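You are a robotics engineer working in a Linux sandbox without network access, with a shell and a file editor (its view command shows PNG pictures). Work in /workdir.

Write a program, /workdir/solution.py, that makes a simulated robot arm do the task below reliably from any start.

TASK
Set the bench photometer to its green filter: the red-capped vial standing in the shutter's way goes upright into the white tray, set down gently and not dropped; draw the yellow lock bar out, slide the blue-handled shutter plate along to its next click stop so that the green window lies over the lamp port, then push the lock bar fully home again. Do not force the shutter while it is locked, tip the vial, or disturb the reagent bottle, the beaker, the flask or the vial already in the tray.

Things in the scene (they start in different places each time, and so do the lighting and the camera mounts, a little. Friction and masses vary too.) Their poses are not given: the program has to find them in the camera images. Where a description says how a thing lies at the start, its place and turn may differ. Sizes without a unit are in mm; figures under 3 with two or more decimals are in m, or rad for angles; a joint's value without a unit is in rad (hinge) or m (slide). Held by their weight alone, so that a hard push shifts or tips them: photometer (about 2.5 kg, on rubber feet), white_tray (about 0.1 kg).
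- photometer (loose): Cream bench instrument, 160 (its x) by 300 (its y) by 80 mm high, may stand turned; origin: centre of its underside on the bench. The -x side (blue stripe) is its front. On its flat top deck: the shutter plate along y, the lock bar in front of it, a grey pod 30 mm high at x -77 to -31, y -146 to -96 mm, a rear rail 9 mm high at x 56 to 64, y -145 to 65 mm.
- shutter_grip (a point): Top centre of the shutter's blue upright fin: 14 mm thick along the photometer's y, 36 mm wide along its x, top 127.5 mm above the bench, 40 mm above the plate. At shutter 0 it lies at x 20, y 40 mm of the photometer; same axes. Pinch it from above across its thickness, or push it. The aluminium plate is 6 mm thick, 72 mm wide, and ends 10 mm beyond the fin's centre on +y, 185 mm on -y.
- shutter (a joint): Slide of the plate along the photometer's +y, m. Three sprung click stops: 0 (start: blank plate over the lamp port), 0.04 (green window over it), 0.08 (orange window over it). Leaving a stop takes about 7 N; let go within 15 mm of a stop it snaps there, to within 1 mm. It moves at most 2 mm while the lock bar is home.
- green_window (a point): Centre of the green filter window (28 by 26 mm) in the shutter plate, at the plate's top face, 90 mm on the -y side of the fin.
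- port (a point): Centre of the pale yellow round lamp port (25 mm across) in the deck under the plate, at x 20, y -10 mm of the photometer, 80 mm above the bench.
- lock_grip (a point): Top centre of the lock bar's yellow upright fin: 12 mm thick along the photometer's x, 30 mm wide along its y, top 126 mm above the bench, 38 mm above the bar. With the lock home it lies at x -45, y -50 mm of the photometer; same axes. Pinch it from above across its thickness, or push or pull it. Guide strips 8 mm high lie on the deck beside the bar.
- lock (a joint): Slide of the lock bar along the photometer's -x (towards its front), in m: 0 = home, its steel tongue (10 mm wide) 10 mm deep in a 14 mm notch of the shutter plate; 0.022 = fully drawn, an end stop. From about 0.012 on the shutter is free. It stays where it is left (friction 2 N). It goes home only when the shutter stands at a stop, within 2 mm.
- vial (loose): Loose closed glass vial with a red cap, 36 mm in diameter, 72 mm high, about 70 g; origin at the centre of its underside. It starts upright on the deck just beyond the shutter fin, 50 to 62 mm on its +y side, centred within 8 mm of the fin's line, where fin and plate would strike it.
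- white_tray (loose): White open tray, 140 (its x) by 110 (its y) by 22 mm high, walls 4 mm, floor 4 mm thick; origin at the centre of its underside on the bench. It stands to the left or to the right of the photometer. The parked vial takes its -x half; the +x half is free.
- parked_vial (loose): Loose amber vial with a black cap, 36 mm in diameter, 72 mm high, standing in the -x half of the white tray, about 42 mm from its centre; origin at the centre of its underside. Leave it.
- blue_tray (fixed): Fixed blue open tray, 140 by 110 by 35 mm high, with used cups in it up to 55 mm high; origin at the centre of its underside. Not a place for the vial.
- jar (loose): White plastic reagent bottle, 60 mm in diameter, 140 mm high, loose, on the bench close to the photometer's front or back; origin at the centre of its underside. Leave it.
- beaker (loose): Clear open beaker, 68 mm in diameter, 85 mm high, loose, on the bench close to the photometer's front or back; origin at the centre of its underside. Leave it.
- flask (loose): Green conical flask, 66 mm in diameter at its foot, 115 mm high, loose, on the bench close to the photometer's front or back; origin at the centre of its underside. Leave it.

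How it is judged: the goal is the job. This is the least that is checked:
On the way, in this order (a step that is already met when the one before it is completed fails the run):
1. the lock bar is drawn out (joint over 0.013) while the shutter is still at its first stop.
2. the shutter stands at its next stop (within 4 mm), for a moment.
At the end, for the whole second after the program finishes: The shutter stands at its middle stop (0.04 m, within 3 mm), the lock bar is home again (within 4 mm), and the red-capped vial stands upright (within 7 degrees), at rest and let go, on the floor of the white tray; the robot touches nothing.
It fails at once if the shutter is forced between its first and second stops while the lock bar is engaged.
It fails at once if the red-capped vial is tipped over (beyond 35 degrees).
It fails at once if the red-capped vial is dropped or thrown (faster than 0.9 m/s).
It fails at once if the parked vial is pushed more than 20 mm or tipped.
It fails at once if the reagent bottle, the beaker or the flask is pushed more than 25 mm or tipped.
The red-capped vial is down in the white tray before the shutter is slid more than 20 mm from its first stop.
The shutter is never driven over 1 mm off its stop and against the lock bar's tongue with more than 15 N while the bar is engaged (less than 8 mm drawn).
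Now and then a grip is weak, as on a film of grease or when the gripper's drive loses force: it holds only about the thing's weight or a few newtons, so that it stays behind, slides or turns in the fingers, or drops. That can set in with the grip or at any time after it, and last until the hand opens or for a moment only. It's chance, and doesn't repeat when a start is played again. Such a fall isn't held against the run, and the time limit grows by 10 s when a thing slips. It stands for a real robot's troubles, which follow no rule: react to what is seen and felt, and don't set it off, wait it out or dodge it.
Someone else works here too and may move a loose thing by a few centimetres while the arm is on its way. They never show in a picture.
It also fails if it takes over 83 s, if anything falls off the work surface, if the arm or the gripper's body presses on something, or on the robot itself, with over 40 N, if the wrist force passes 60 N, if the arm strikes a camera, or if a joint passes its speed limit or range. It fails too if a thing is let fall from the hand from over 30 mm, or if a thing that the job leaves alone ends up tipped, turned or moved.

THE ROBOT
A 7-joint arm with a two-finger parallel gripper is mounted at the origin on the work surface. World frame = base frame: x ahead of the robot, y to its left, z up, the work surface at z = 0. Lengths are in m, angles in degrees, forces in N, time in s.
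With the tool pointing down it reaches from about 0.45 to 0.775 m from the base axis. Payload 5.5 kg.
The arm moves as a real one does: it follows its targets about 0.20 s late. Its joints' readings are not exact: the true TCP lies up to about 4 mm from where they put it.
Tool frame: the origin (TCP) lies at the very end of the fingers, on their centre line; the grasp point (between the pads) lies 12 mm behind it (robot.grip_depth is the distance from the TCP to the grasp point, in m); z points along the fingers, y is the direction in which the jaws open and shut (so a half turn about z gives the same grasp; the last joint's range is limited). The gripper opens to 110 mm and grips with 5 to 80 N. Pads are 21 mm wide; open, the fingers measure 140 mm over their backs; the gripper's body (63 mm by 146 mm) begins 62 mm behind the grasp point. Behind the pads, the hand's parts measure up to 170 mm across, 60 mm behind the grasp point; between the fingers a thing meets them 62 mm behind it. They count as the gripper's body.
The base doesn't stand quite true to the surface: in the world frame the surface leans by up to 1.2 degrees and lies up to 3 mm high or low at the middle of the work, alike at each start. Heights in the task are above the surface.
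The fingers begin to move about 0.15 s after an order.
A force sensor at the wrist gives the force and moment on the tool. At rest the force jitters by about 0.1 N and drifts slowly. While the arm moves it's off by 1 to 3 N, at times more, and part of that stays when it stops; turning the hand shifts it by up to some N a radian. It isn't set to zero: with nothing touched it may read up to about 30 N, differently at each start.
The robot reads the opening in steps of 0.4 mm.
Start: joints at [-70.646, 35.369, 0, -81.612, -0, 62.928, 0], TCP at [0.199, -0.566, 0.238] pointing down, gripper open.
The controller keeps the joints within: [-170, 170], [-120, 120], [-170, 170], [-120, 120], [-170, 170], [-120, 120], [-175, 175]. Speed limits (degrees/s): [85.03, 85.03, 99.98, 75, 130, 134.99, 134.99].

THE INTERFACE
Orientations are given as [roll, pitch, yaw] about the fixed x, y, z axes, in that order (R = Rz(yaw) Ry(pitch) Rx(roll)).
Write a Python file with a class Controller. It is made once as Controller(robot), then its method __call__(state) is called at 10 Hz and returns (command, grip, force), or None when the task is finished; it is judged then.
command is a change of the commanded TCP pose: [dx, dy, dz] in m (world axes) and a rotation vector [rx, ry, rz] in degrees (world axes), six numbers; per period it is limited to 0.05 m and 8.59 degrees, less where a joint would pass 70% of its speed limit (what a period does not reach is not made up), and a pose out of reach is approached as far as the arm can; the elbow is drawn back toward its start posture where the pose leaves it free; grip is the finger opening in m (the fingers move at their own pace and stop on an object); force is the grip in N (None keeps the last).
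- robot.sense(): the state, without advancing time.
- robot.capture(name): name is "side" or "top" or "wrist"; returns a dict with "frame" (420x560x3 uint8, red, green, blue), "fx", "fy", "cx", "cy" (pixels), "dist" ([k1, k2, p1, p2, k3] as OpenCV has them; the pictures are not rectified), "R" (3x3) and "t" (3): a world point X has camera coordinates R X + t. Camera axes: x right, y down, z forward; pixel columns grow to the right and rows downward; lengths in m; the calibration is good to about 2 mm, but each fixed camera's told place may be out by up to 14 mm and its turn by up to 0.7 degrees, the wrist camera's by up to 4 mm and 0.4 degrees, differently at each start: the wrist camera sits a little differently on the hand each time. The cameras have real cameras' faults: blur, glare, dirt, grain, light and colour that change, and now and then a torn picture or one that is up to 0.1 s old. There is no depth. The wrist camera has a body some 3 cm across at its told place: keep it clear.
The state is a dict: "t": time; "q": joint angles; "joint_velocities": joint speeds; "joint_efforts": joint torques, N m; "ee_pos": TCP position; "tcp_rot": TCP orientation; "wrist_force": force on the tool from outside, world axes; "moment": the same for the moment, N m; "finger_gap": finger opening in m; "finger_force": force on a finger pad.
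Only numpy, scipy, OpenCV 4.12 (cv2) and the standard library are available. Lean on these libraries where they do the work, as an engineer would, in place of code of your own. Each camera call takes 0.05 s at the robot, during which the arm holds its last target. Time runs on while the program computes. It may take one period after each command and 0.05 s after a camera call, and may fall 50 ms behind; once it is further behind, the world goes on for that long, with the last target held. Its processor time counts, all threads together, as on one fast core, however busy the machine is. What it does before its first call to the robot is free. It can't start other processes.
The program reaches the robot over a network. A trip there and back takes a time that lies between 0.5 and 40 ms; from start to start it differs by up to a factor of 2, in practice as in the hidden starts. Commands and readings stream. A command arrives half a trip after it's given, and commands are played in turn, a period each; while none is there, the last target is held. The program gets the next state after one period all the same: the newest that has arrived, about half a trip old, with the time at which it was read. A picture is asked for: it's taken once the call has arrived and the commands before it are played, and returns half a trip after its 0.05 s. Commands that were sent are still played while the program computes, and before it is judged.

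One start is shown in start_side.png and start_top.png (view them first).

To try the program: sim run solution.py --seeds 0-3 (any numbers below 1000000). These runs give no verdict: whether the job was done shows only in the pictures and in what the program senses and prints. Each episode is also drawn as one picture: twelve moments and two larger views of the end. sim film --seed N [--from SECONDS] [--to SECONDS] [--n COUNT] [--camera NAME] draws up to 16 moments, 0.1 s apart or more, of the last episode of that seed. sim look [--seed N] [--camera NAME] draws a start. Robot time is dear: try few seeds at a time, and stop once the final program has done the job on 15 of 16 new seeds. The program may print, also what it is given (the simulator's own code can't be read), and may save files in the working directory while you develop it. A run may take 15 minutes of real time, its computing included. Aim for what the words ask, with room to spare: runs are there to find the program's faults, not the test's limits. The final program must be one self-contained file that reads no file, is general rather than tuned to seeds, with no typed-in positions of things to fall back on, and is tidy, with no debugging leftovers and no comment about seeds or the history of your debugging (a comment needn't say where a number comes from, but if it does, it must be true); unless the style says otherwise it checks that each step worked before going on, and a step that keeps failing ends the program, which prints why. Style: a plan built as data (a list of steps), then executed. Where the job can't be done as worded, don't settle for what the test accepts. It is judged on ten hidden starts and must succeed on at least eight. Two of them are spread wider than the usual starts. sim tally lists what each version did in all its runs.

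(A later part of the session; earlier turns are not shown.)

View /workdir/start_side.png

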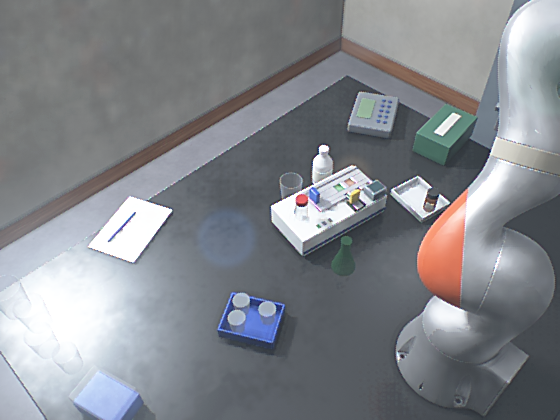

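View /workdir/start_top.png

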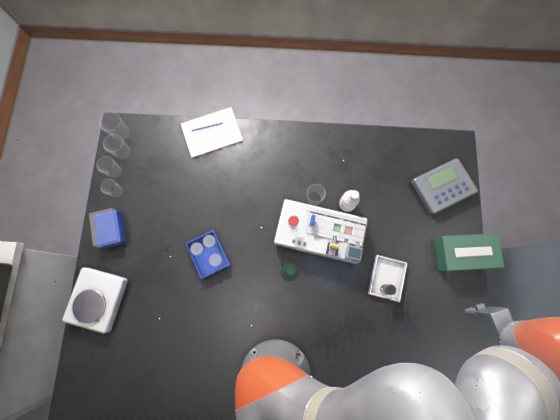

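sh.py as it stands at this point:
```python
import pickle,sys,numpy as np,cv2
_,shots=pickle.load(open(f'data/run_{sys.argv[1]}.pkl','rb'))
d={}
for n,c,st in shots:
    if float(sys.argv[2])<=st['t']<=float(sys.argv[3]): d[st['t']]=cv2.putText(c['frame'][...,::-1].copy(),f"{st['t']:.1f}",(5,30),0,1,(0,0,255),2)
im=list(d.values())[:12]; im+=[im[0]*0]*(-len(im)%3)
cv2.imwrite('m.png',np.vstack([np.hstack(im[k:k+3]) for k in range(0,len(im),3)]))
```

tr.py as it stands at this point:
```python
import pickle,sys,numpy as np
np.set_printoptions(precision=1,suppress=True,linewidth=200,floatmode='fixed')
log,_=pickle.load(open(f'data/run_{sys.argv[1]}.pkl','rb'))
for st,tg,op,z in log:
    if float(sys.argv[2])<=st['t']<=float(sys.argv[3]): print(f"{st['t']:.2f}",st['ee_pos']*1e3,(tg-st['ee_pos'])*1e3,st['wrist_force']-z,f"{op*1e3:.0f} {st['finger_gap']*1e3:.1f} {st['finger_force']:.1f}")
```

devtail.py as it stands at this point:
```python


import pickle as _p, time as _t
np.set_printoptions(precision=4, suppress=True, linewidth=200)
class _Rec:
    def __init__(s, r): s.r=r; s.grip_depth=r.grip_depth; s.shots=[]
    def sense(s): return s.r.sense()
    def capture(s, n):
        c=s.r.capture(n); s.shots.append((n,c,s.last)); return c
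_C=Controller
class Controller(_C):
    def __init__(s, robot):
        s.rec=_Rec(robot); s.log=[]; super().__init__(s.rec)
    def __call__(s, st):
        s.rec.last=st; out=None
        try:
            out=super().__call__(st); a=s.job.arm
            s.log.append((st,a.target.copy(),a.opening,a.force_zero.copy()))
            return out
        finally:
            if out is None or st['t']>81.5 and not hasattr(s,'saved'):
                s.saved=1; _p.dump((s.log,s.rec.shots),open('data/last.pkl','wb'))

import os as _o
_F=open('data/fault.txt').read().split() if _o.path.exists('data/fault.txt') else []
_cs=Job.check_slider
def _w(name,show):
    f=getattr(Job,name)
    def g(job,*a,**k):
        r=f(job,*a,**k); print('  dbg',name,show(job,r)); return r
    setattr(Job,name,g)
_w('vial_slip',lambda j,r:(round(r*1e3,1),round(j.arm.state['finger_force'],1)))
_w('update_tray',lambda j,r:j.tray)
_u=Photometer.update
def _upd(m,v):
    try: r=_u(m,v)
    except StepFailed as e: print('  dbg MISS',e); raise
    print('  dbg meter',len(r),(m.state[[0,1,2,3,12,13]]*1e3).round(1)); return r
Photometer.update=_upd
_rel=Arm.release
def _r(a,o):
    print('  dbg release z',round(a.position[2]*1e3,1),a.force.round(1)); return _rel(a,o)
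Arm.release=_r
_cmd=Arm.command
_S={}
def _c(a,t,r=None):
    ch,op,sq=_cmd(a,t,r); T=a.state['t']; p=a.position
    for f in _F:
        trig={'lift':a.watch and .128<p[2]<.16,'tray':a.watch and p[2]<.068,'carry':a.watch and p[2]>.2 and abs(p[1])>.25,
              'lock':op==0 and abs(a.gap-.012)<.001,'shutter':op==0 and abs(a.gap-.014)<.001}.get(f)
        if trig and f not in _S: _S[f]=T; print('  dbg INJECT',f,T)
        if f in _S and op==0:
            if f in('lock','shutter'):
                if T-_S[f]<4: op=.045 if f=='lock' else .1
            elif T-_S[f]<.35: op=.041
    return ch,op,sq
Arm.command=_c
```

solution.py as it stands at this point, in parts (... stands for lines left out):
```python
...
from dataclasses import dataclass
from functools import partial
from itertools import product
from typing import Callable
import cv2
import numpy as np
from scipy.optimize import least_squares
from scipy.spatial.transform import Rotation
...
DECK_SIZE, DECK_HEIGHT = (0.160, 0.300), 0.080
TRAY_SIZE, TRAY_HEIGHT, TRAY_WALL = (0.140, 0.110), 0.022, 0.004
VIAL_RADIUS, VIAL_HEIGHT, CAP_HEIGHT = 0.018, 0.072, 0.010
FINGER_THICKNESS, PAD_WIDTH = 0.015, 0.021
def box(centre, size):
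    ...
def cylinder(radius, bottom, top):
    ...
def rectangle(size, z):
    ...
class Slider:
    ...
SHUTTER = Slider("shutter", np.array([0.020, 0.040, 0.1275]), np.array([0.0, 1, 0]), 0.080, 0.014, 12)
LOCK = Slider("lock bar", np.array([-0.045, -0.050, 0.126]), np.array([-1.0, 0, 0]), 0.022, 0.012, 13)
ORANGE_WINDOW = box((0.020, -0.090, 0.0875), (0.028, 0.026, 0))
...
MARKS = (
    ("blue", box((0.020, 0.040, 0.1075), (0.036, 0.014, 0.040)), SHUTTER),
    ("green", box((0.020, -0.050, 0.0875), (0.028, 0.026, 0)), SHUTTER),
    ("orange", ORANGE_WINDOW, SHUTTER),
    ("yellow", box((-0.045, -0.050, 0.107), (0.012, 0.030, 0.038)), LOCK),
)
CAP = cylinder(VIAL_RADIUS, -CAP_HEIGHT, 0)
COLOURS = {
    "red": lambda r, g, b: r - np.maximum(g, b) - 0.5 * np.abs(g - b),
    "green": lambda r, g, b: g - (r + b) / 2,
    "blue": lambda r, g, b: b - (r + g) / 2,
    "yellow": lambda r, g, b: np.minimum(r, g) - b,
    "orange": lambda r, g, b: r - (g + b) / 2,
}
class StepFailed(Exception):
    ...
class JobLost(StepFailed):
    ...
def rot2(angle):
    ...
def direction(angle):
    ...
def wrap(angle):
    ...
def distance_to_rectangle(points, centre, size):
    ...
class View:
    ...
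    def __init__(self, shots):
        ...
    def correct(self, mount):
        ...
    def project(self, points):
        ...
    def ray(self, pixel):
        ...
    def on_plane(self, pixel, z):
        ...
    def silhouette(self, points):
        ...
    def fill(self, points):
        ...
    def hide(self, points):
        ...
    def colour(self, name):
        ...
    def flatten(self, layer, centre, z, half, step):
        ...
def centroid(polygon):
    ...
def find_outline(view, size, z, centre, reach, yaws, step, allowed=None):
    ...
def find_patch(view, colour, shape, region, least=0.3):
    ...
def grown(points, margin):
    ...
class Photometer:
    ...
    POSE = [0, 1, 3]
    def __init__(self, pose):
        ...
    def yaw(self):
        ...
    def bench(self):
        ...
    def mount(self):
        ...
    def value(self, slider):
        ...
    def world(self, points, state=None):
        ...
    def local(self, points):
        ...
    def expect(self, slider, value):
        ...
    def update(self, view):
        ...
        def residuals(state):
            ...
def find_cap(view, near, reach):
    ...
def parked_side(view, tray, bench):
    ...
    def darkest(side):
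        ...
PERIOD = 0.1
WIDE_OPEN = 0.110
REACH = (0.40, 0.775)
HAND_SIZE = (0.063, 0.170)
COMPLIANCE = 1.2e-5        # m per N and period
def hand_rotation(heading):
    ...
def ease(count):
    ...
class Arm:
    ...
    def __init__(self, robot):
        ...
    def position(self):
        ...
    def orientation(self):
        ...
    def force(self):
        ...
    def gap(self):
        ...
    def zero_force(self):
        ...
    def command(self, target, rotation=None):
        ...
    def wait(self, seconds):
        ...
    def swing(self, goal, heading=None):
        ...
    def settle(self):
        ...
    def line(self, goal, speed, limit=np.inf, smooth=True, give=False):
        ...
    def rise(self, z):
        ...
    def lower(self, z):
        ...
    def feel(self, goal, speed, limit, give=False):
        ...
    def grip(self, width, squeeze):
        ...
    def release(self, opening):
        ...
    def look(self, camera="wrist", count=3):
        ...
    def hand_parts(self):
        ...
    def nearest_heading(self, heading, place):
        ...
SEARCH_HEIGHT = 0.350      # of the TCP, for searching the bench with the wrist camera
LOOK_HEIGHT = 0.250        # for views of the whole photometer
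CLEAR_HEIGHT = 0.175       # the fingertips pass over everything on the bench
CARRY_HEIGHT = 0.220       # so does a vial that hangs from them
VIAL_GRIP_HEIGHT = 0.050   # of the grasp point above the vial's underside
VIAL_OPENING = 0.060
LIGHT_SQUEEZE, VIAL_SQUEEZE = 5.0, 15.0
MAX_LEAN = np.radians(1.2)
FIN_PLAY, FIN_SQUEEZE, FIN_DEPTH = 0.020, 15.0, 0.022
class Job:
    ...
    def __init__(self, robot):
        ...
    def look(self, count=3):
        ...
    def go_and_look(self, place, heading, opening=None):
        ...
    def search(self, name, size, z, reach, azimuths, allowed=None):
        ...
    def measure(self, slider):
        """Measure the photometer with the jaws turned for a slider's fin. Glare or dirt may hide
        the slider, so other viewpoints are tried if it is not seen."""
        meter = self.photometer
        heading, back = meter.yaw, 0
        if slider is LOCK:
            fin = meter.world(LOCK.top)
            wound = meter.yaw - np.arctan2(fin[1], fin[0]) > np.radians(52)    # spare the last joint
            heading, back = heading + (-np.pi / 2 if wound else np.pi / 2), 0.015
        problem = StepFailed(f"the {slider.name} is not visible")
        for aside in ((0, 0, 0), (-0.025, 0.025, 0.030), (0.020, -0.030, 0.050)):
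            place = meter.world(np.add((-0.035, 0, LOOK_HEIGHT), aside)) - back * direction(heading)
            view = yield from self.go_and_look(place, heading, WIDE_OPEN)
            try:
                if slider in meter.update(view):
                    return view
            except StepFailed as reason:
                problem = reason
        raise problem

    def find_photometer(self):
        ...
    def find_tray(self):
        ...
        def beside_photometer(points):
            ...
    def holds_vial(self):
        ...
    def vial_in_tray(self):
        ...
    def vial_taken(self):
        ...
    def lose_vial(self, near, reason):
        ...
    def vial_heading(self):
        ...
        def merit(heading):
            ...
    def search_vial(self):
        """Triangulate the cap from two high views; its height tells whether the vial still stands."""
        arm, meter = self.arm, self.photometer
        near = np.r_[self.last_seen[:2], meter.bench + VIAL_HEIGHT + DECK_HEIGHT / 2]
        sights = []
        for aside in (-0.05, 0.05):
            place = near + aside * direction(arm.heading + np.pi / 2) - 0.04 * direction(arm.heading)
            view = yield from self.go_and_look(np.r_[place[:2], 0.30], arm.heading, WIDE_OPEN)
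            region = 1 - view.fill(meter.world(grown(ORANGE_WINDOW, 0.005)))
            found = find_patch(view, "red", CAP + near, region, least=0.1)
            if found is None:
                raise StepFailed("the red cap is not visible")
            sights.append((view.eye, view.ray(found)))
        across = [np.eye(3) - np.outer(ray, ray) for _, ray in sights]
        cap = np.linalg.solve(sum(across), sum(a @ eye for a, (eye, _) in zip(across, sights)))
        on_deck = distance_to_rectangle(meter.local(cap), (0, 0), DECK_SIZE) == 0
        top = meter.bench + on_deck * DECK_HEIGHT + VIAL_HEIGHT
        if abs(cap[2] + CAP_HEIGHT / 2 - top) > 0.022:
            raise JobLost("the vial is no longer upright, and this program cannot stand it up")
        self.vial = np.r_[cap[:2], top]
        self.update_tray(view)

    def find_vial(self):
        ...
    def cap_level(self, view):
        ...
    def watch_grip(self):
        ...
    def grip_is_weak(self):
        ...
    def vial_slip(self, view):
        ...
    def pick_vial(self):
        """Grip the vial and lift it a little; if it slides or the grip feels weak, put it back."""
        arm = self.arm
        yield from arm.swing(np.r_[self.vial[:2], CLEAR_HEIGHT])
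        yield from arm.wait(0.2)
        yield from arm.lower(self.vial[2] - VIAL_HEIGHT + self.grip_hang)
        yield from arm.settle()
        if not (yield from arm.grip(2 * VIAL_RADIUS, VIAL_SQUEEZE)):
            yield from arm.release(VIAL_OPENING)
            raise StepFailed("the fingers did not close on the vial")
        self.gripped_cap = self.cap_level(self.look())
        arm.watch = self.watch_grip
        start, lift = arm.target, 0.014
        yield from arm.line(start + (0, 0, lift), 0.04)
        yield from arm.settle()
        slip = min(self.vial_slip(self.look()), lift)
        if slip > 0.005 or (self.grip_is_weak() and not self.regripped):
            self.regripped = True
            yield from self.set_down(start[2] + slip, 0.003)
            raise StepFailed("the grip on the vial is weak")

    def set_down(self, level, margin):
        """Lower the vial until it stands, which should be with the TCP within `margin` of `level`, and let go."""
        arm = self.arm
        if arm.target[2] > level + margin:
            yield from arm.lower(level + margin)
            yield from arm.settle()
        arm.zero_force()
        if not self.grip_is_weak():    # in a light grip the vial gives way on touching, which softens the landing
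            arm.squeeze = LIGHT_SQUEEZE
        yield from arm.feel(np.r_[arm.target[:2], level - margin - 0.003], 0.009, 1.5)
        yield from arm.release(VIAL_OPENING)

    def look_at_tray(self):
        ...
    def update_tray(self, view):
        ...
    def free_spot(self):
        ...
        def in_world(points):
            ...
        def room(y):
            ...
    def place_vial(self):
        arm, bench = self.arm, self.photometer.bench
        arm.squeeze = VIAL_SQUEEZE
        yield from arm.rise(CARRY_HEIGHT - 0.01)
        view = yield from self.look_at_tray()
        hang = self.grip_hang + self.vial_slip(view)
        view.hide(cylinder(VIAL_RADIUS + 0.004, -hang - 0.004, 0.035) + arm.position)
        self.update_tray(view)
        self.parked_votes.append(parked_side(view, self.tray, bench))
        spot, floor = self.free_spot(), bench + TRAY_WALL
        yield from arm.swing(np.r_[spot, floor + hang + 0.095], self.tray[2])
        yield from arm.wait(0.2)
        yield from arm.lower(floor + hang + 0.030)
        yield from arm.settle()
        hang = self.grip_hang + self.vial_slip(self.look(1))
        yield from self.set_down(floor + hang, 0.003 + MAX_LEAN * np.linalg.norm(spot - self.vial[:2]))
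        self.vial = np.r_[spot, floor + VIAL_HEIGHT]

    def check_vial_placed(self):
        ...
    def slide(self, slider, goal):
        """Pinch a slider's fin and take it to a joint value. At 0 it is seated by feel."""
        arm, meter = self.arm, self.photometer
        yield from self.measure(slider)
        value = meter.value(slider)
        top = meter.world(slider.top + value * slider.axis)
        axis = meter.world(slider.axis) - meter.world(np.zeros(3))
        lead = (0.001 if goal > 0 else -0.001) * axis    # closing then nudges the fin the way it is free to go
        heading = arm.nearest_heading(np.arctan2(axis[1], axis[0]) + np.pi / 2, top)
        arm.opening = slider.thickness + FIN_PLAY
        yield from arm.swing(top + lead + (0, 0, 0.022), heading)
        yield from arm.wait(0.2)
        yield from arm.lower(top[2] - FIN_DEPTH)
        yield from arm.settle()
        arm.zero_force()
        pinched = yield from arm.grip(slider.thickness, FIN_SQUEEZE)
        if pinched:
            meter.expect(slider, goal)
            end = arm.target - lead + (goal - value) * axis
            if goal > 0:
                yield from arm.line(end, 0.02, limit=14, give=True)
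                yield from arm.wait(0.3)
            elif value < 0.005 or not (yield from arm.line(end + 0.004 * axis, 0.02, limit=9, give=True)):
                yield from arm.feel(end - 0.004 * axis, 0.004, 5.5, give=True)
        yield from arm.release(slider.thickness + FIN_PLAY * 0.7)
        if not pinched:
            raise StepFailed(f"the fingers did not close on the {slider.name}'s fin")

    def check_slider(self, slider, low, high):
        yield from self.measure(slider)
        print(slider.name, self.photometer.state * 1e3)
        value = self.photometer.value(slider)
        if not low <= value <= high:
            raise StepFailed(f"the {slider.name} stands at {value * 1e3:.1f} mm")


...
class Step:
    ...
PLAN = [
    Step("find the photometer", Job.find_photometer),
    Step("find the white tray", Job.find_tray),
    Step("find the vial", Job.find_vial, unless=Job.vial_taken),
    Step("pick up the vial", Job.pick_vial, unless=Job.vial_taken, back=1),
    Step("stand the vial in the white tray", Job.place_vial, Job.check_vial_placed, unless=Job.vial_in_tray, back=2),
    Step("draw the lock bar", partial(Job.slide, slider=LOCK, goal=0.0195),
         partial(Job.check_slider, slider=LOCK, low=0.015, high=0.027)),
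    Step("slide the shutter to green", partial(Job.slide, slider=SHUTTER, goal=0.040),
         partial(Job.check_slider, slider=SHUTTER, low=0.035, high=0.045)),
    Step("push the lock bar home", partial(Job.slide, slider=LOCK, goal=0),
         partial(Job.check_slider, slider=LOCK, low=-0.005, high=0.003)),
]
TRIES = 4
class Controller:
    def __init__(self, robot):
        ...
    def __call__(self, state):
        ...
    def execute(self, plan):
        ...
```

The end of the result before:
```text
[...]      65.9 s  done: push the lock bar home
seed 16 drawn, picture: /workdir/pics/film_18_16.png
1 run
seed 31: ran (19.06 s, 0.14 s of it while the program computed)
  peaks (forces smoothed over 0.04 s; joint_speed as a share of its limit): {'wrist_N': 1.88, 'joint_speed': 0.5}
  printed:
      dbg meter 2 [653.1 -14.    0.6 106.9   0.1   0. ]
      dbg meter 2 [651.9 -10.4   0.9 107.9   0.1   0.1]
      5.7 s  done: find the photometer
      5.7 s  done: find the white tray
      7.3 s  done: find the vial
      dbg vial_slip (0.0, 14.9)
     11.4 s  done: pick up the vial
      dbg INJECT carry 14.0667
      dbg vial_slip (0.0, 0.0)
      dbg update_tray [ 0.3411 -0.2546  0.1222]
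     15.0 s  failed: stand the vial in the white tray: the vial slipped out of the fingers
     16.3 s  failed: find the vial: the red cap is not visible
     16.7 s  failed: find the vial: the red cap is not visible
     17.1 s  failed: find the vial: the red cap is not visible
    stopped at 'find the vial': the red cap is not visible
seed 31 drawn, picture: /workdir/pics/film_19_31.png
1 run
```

```bash
cd /workdir; python3 sh.py 31 14 20; python3 tr.py 16 11 13.3; python3 tr.py 16 25.6 28
```

View /workdir/m.png

View /workdir/pics/film_19_31.png

```text
11.00 [655.8 198.2 118.9] [ 0.1  0.0 11.2] [ 0.8 -0.9 -0.8] 0 35.9 14.9
11.10 [655.8 198.2 121.0] [ 0.1  0.0 11.3] [ 0.9 -1.3 -1.0] 0 35.9 14.9
11.20 [655.8 198.2 124.6] [0.0 0.0 7.8] [ 0.9 -0.4 -0.4] 0 35.9 14.9
11.30 [655.8 198.2 128.3] [0.0 0.0 4.1] [ 1.0 -0.9 -0.4] 0 35.9 14.9
11.40 [655.9 198.2 130.6] [-0.0  0.0  1.8] [ 1.1 -0.5 -0.4] 0 35.9 14.9
11.50 [655.9 198.2 131.6] [-0.0  0.0 -0.1] [0.0 0.0 0.0] 0 36.3 0.4
11.88 [655.8 198.2 132.4] [ 0.0  0.0 -1.7] [ 0.4 -0.1  0.7] 0 41.0 0.0
11.97 [655.8 198.2 132.1] [ 0.0  0.0 -2.3] [0.3 0.0 0.6] 0 41.0 0.0
12.07 [655.8 198.2 131.6] [ 0.0  0.0 -2.6] [0.0 0.1 0.8] 0 40.6 0.0
12.18 [656.0 198.2 131.2] [-0.1 -0.0  0.3] [-2.4 -0.4 15.2] 0 35.9 15.0
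12.28 [656.2 198.3 131.0] [-0.4 -0.1  0.5] [-2.6 -0.5 25.5] 0 35.9 15.1
12.38 [656.2 198.3 131.1] [-0.4 -0.1  0.4] [-2.6 -0.8 17.4] 60 35.9 15.0
12.47 [656.1 198.3 131.3] [-0.3 -0.1  0.2] [0.8 0.2 5.6] 60 35.9 15.0
12.57 [656.0 198.3 131.4] [-0.1 -0.0  0.1] [ 0.0 -0.1  1.2] 60 36.3 0.2
12.68 [655.8 198.2 131.4] [0.0 0.0 0.1] [ 0.2 -0.1  0.6] 60 55.4 0.0
12.78 [655.8 198.2 131.5] [0.0 0.0 6.8] [ 0.2 -0.1  0.7] 60 59.3 0.0
12.88 [655.8 198.2 131.6] [ 0.0  0.0 21.7] [0.2 0.1 0.4] 60 60.1 0.0
12.97 [655.8 198.2 133.3] [ 0.1  0.0 34.9] [ 0.5  0.2 -0.6] 60 60.1 0.0
13.07 [655.7 198.2 139.9] [ 0.1  0.0 35.1] [-0.1  0.1 -0.9] 60 60.1 0.0
13.18 [655.9 198.2 151.0] [ 2.4 -6.6 27.5] [ 0.1 -0.4  0.5] 60 60.1 0.0
13.28 [656.0 198.2 162.3] [  7.4 -21.1  23.7] [0.2 0.6 0.9] 60 60.1 0.0
25.68 [ 400.0 -243.4   73.1] [ -0.0   0.0 -16.6] [0.4 0.0 0.9] 0 35.9 14.9
25.77 [ 400.0 -243.5   69.1] [ -0.1   0.1 -12.5] [0.5 0.1 0.4] 0 35.9 14.9
25.88 [ 400.0 -243.4   63.6] [-0.0  0.0 -7.1] [ 0.8  0.4 -0.4] 0 35.9 14.9
25.98 [ 399.9 -243.4   59.6] [ 0.0 -0.0 -3.1] [ 0.6  0.3 -0.4] 0 35.9 14.9
26.07 [ 399.9 -243.4   57.8] [ 0.0 -0.0 -1.2] [0.5 0.0 0.0] 0 36.3 0.4
26.18 [ 399.9 -243.4   57.0] [ 0.0  0.0 -1.4] [0.0 0.0 0.0] 0 40.6 0.0
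26.27 [ 399.9 -243.4   56.7] [ 0.0 -0.0 -2.0] [-0.2  0.1  0.2] 0 41.0 0.0
26.38 [ 399.9 -243.4   56.4] [ 0.0  0.0 -2.5] [0.1 0.1 0.0] 0 41.0 0.0
26.48 [ 399.9 -243.4   55.7] [ 0.0  0.0 -2.8] [-0.2 -0.1  0.5] 0 40.6 0.0
26.57 [ 400.1 -243.5   55.3] [-0.2  0.1  0.3] [-3.7  2.8 28.5] 0 35.5 15.0
26.68 [ 400.2 -243.6   54.6] [-0.3  0.1  1.0] [-3.0  2.7 29.1] 0 35.5 15.0
26.77 [ 400.2 -243.5   54.6] [-0.2  0.1  1.0] [-0.5  0.9  9.4] 60 35.5 15.0
26.88 [ 400.0 -243.4   54.9] [-0.0 -0.0  0.7] [ 0.1 -0.1 -0.6] 60 35.5 15.0
26.98 [ 399.9 -243.4   55.3] [0.0 0.0 0.3] [0.0 0.0 0.3] 60 36.3 0.0
27.07 [ 400.0 -243.4   55.5] [-0.0  0.0  0.1] [-0.1 -0.1  0.3] 60 55.4 0.0
27.18 [ 399.9 -243.4   55.5] [0.0 0.0 3.4] [ 0.0 -0.0  0.3] 60 59.3 0.0
27.27 [ 400.0 -243.4   55.6] [-0.0  0.0 12.4] [ 0.0 -0.1 -0.1] 60 60.1 0.0
27.38 [ 399.9 -243.4   56.5] [ 0.0 -0.0 24.9] [-0.3 -0.3 -0.6] 60 60.1 0.0
27.48 [ 399.9 -243.4   60.2] [ 0.1 -0.0 37.4] [ 0.1  0.1 -1.4] 60 60.1 0.0
27.57 [ 400.0 -243.3   68.0] [-0.0 -0.1 47.3] [ 0.1 -0.3 -0.1] 60 60.1 0.0
27.68 [ 400.1 -243.4   79.6] [-0.1 -0.0 53.4] [-0.5  0.3 -0.8] 60 60.1 0.0
27.77 [ 400.2 -243.4   94.2] [-0.3  0.0 55.0] [-0.1 -0.4 -0.1] 60 60.1 0.0
27.88 [ 400.3 -243.5  110.5] [-0.4  0.1 52.1] [0.2 0.1 0.2] 60 60.1 0.0
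27.98 [ 400.4 -243.5  127.3] [-0.5  0.1 44.4] [-0.3  0.7  0.3] 60 60.1 0.0
```

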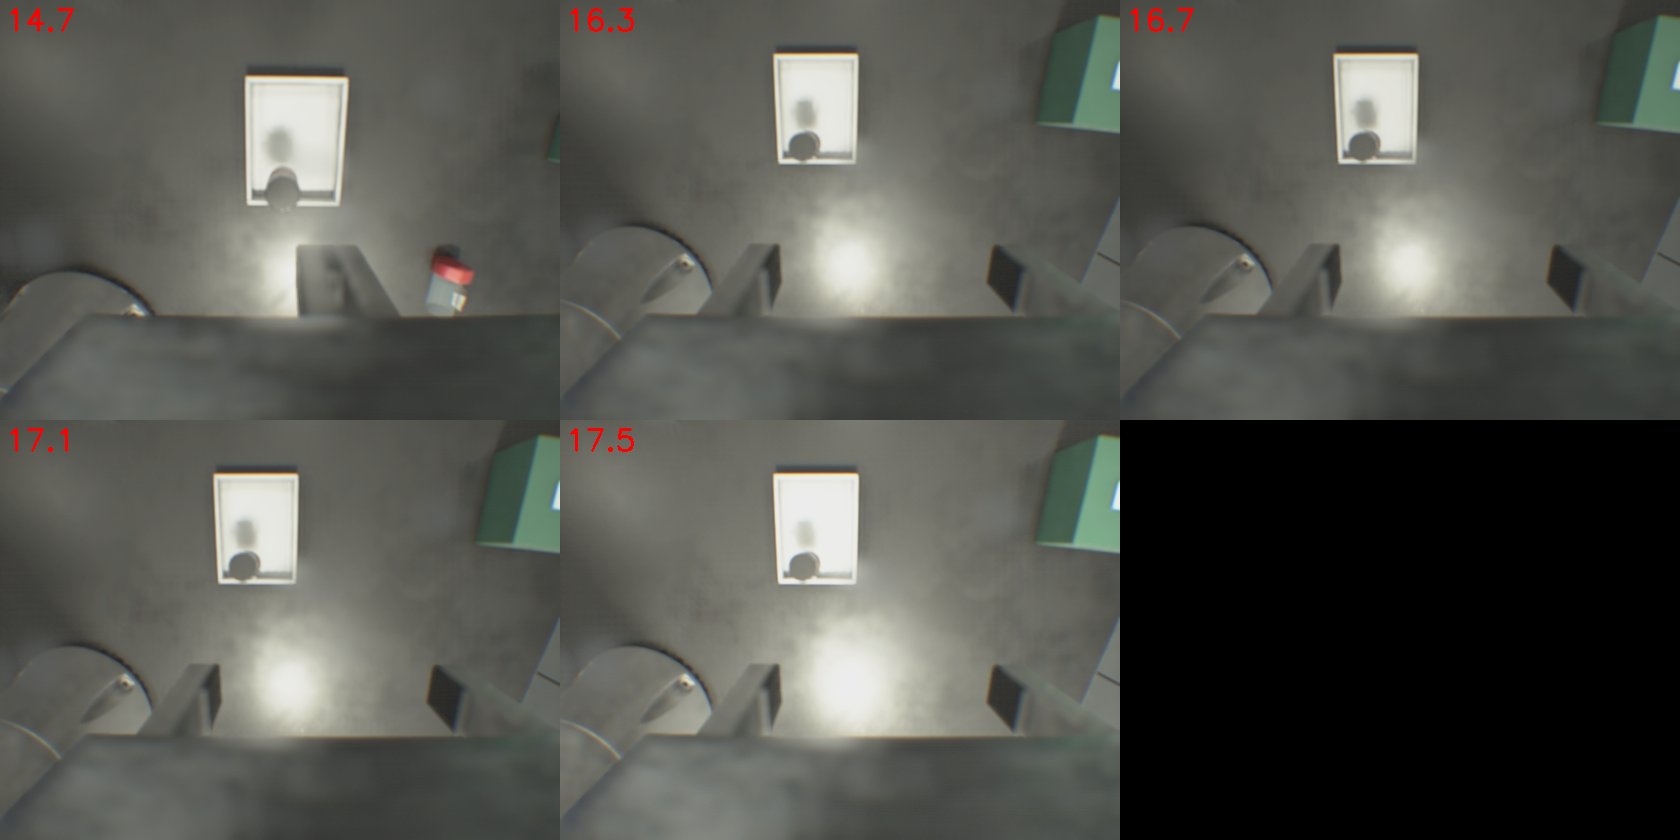

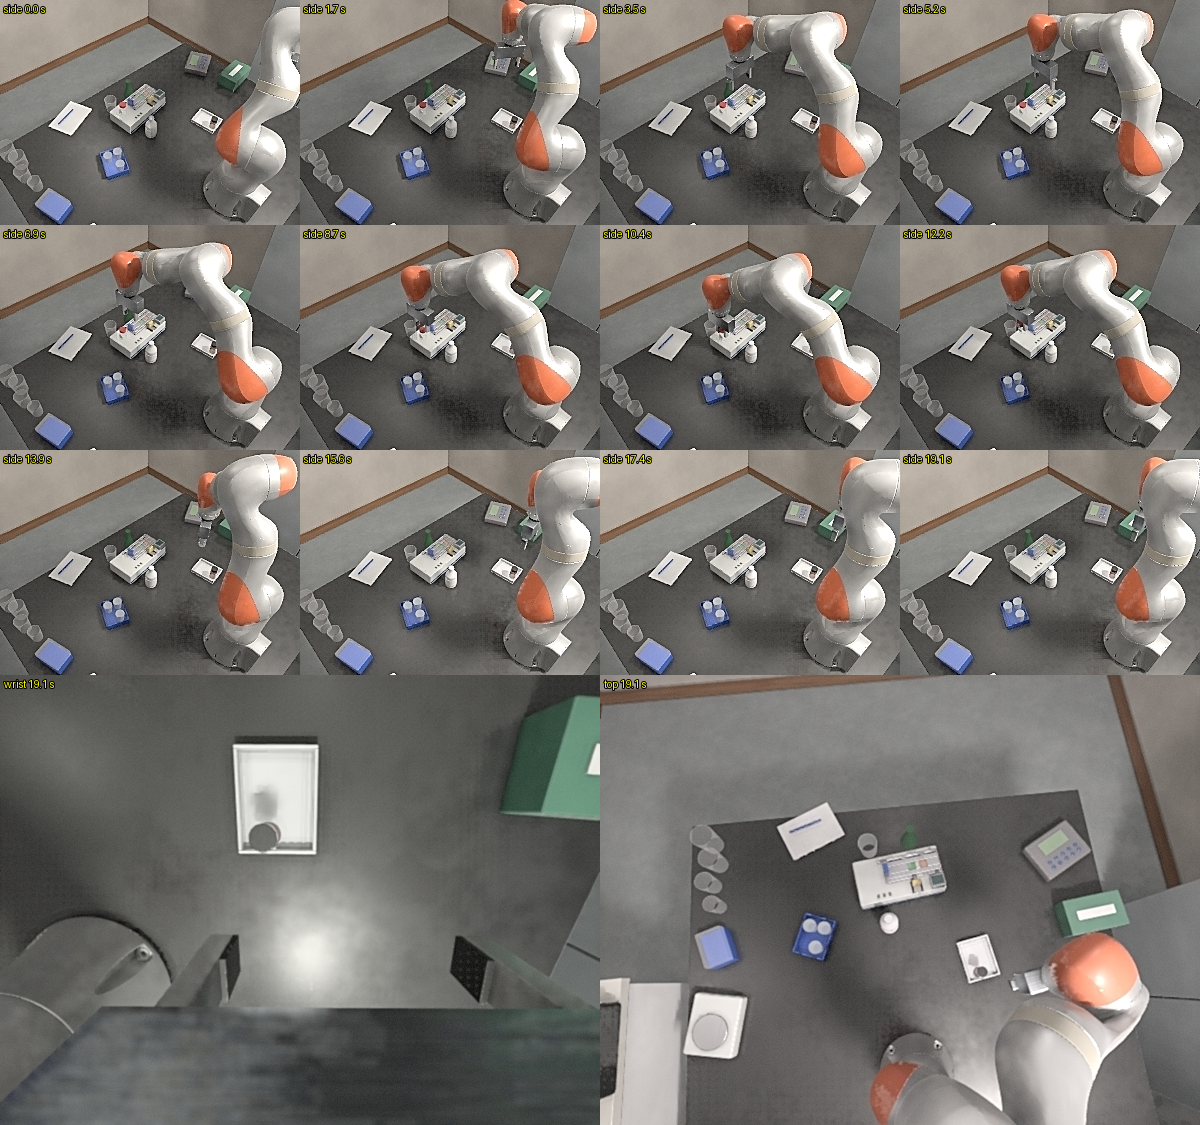

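```bash
cd /workdir; python3 - <<'E'
s=open('part2.py').read()
def rep(a,b):
    global s
    assert s.count(a)==1,a
    s=s.replace(a,b)
def between(a,b,new):
    global s
    i=s.index(a); j=s.index(b,i); s=s[:i]+new+s[j:]
between("        for aside in (-0.05, 0.05):","        across = [np.eye",'''        for offset in ((-0.04, -0.05), (-0.04, 0.05), (-0.14, 0.05), (-0.14, -0.05), (0.06, 0)):
            place = np.r_[near[:2] + rot2(arm.heading) @ offset, 0.30]
            view = yield from self.go_and_look(place, arm.heading, WIDE_OPEN)
            region = 1 - view.fill(meter.world(grown(ORANGE_WINDOW, 0.005)))
            found = find_patch(view, "red", CAP + near, region, least=0.1)
            if found is not None and all(np.linalg.norm(view.eye - eye) > 0.05 for eye, _ in sights):
                sights.append((view.eye, view.ray(found)))
            if len(sights) == 2:
                break
        else:
            raise JobLost("the vial is nowhere near where it was last seen")
''')
between("    def set_down","        arm.zero_force()\n        if not self.grip",'''    def set_down(self, highest, lowest):
        """Lower the vial until it stands, which should be with the TCP between two heights, and let go."""
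        arm = self.arm
        if arm.target[2] > highest:
            yield from arm.lower(highest)
            yield from arm.settle()
''')
rep("level - margin - 0.003]","lowest]")
rep("self.set_down(start[2] + slip, 0.003)","self.set_down(start[2] + slip + 0.003, start[2] - 0.004)")
rep('''        yield from self.set_down(floor + hang, 0.003 + MAX_LEAN * np.linalg.norm(spot - self.vial[:2]))
''','''        doubt = 0.003 + MAX_LEAN * np.linalg.norm(spot - self.vial[:2])
        yield from self.set_down(floor + hang + doubt, floor + self.grip_hang - doubt - 0.003)
''')
rep('''        print(slider.name, self.photometer.state * 1e3)
''','')
open('part2.py','w').write(s)
s=open('devtail.py').read()
rep("trig={'lift'","trig={'rise':a.watch and .134<p[2]<.2,'lift'")
rep("elif T-_S[f]<.35","elif T-_S[f]<(.7 if f=='rise' else .35)")
s+='''
if 'shift' in _F:
    _ft=Job.find_tray
    def _ft2(j):
        yield from _ft(j)
        j.tray+=(.025,-.03,.2); j.vial+=(.02,.025,0); print('  dbg INJECT shift')
    PLAN[1].action=_ft2
    _sl=PLAN[5].action
    def _sl2(j):
        j.photometer.state[[0,1,3]]+=(.025,.025,.12); yield from _sl(j)
    PLAN[5].action=_sl2
'''
open('devtail.py','w').write(s)
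E
echo "rise shift" > data/fault.txt; cat part1.py part2.py > solution.py; sed 's/> np.radians(52) /> np.radians(10) /' solution.py | cat - devtail.py > dev.py; sim run dev.py --seeds 41; mv data/last.pkl data/run_41.pkl; rm data/fault.txt; python3 sh.py 41 5 60
```

View /workdir/m.png

```text
seed 41: ran (18.69 s, 0.12 s of it while the program computed)
  peaks (forces smoothed over 0.04 s; joint_speed as a share of its limit): {'wrist_N': 3.15, 'joint_speed': 0.49}
  printed:
      dbg meter 2 [563.5  85.1   0.7 783.6   0.    0. ]
      dbg meter 2 [562.1  85.1   1.2 778.7   0.1   0.1]
      5.9 s  done: find the photometer
      dbg INJECT shift
      5.9 s  done: find the white tray
      8.6 s  done: find the vial
      dbg vial_slip (0.0, 15.0)
     12.7 s  done: pick up the vial
      dbg INJECT rise 13.225
     14.2 s  failed: stand the vial in the white tray: the vial slipped out of the fingers
    stopped at 'find the vial': the vial is no longer upright, and this program cannot stand it up
seed 41 drawn, picture: /workdir/pics/film_20_41.png
1 run
```

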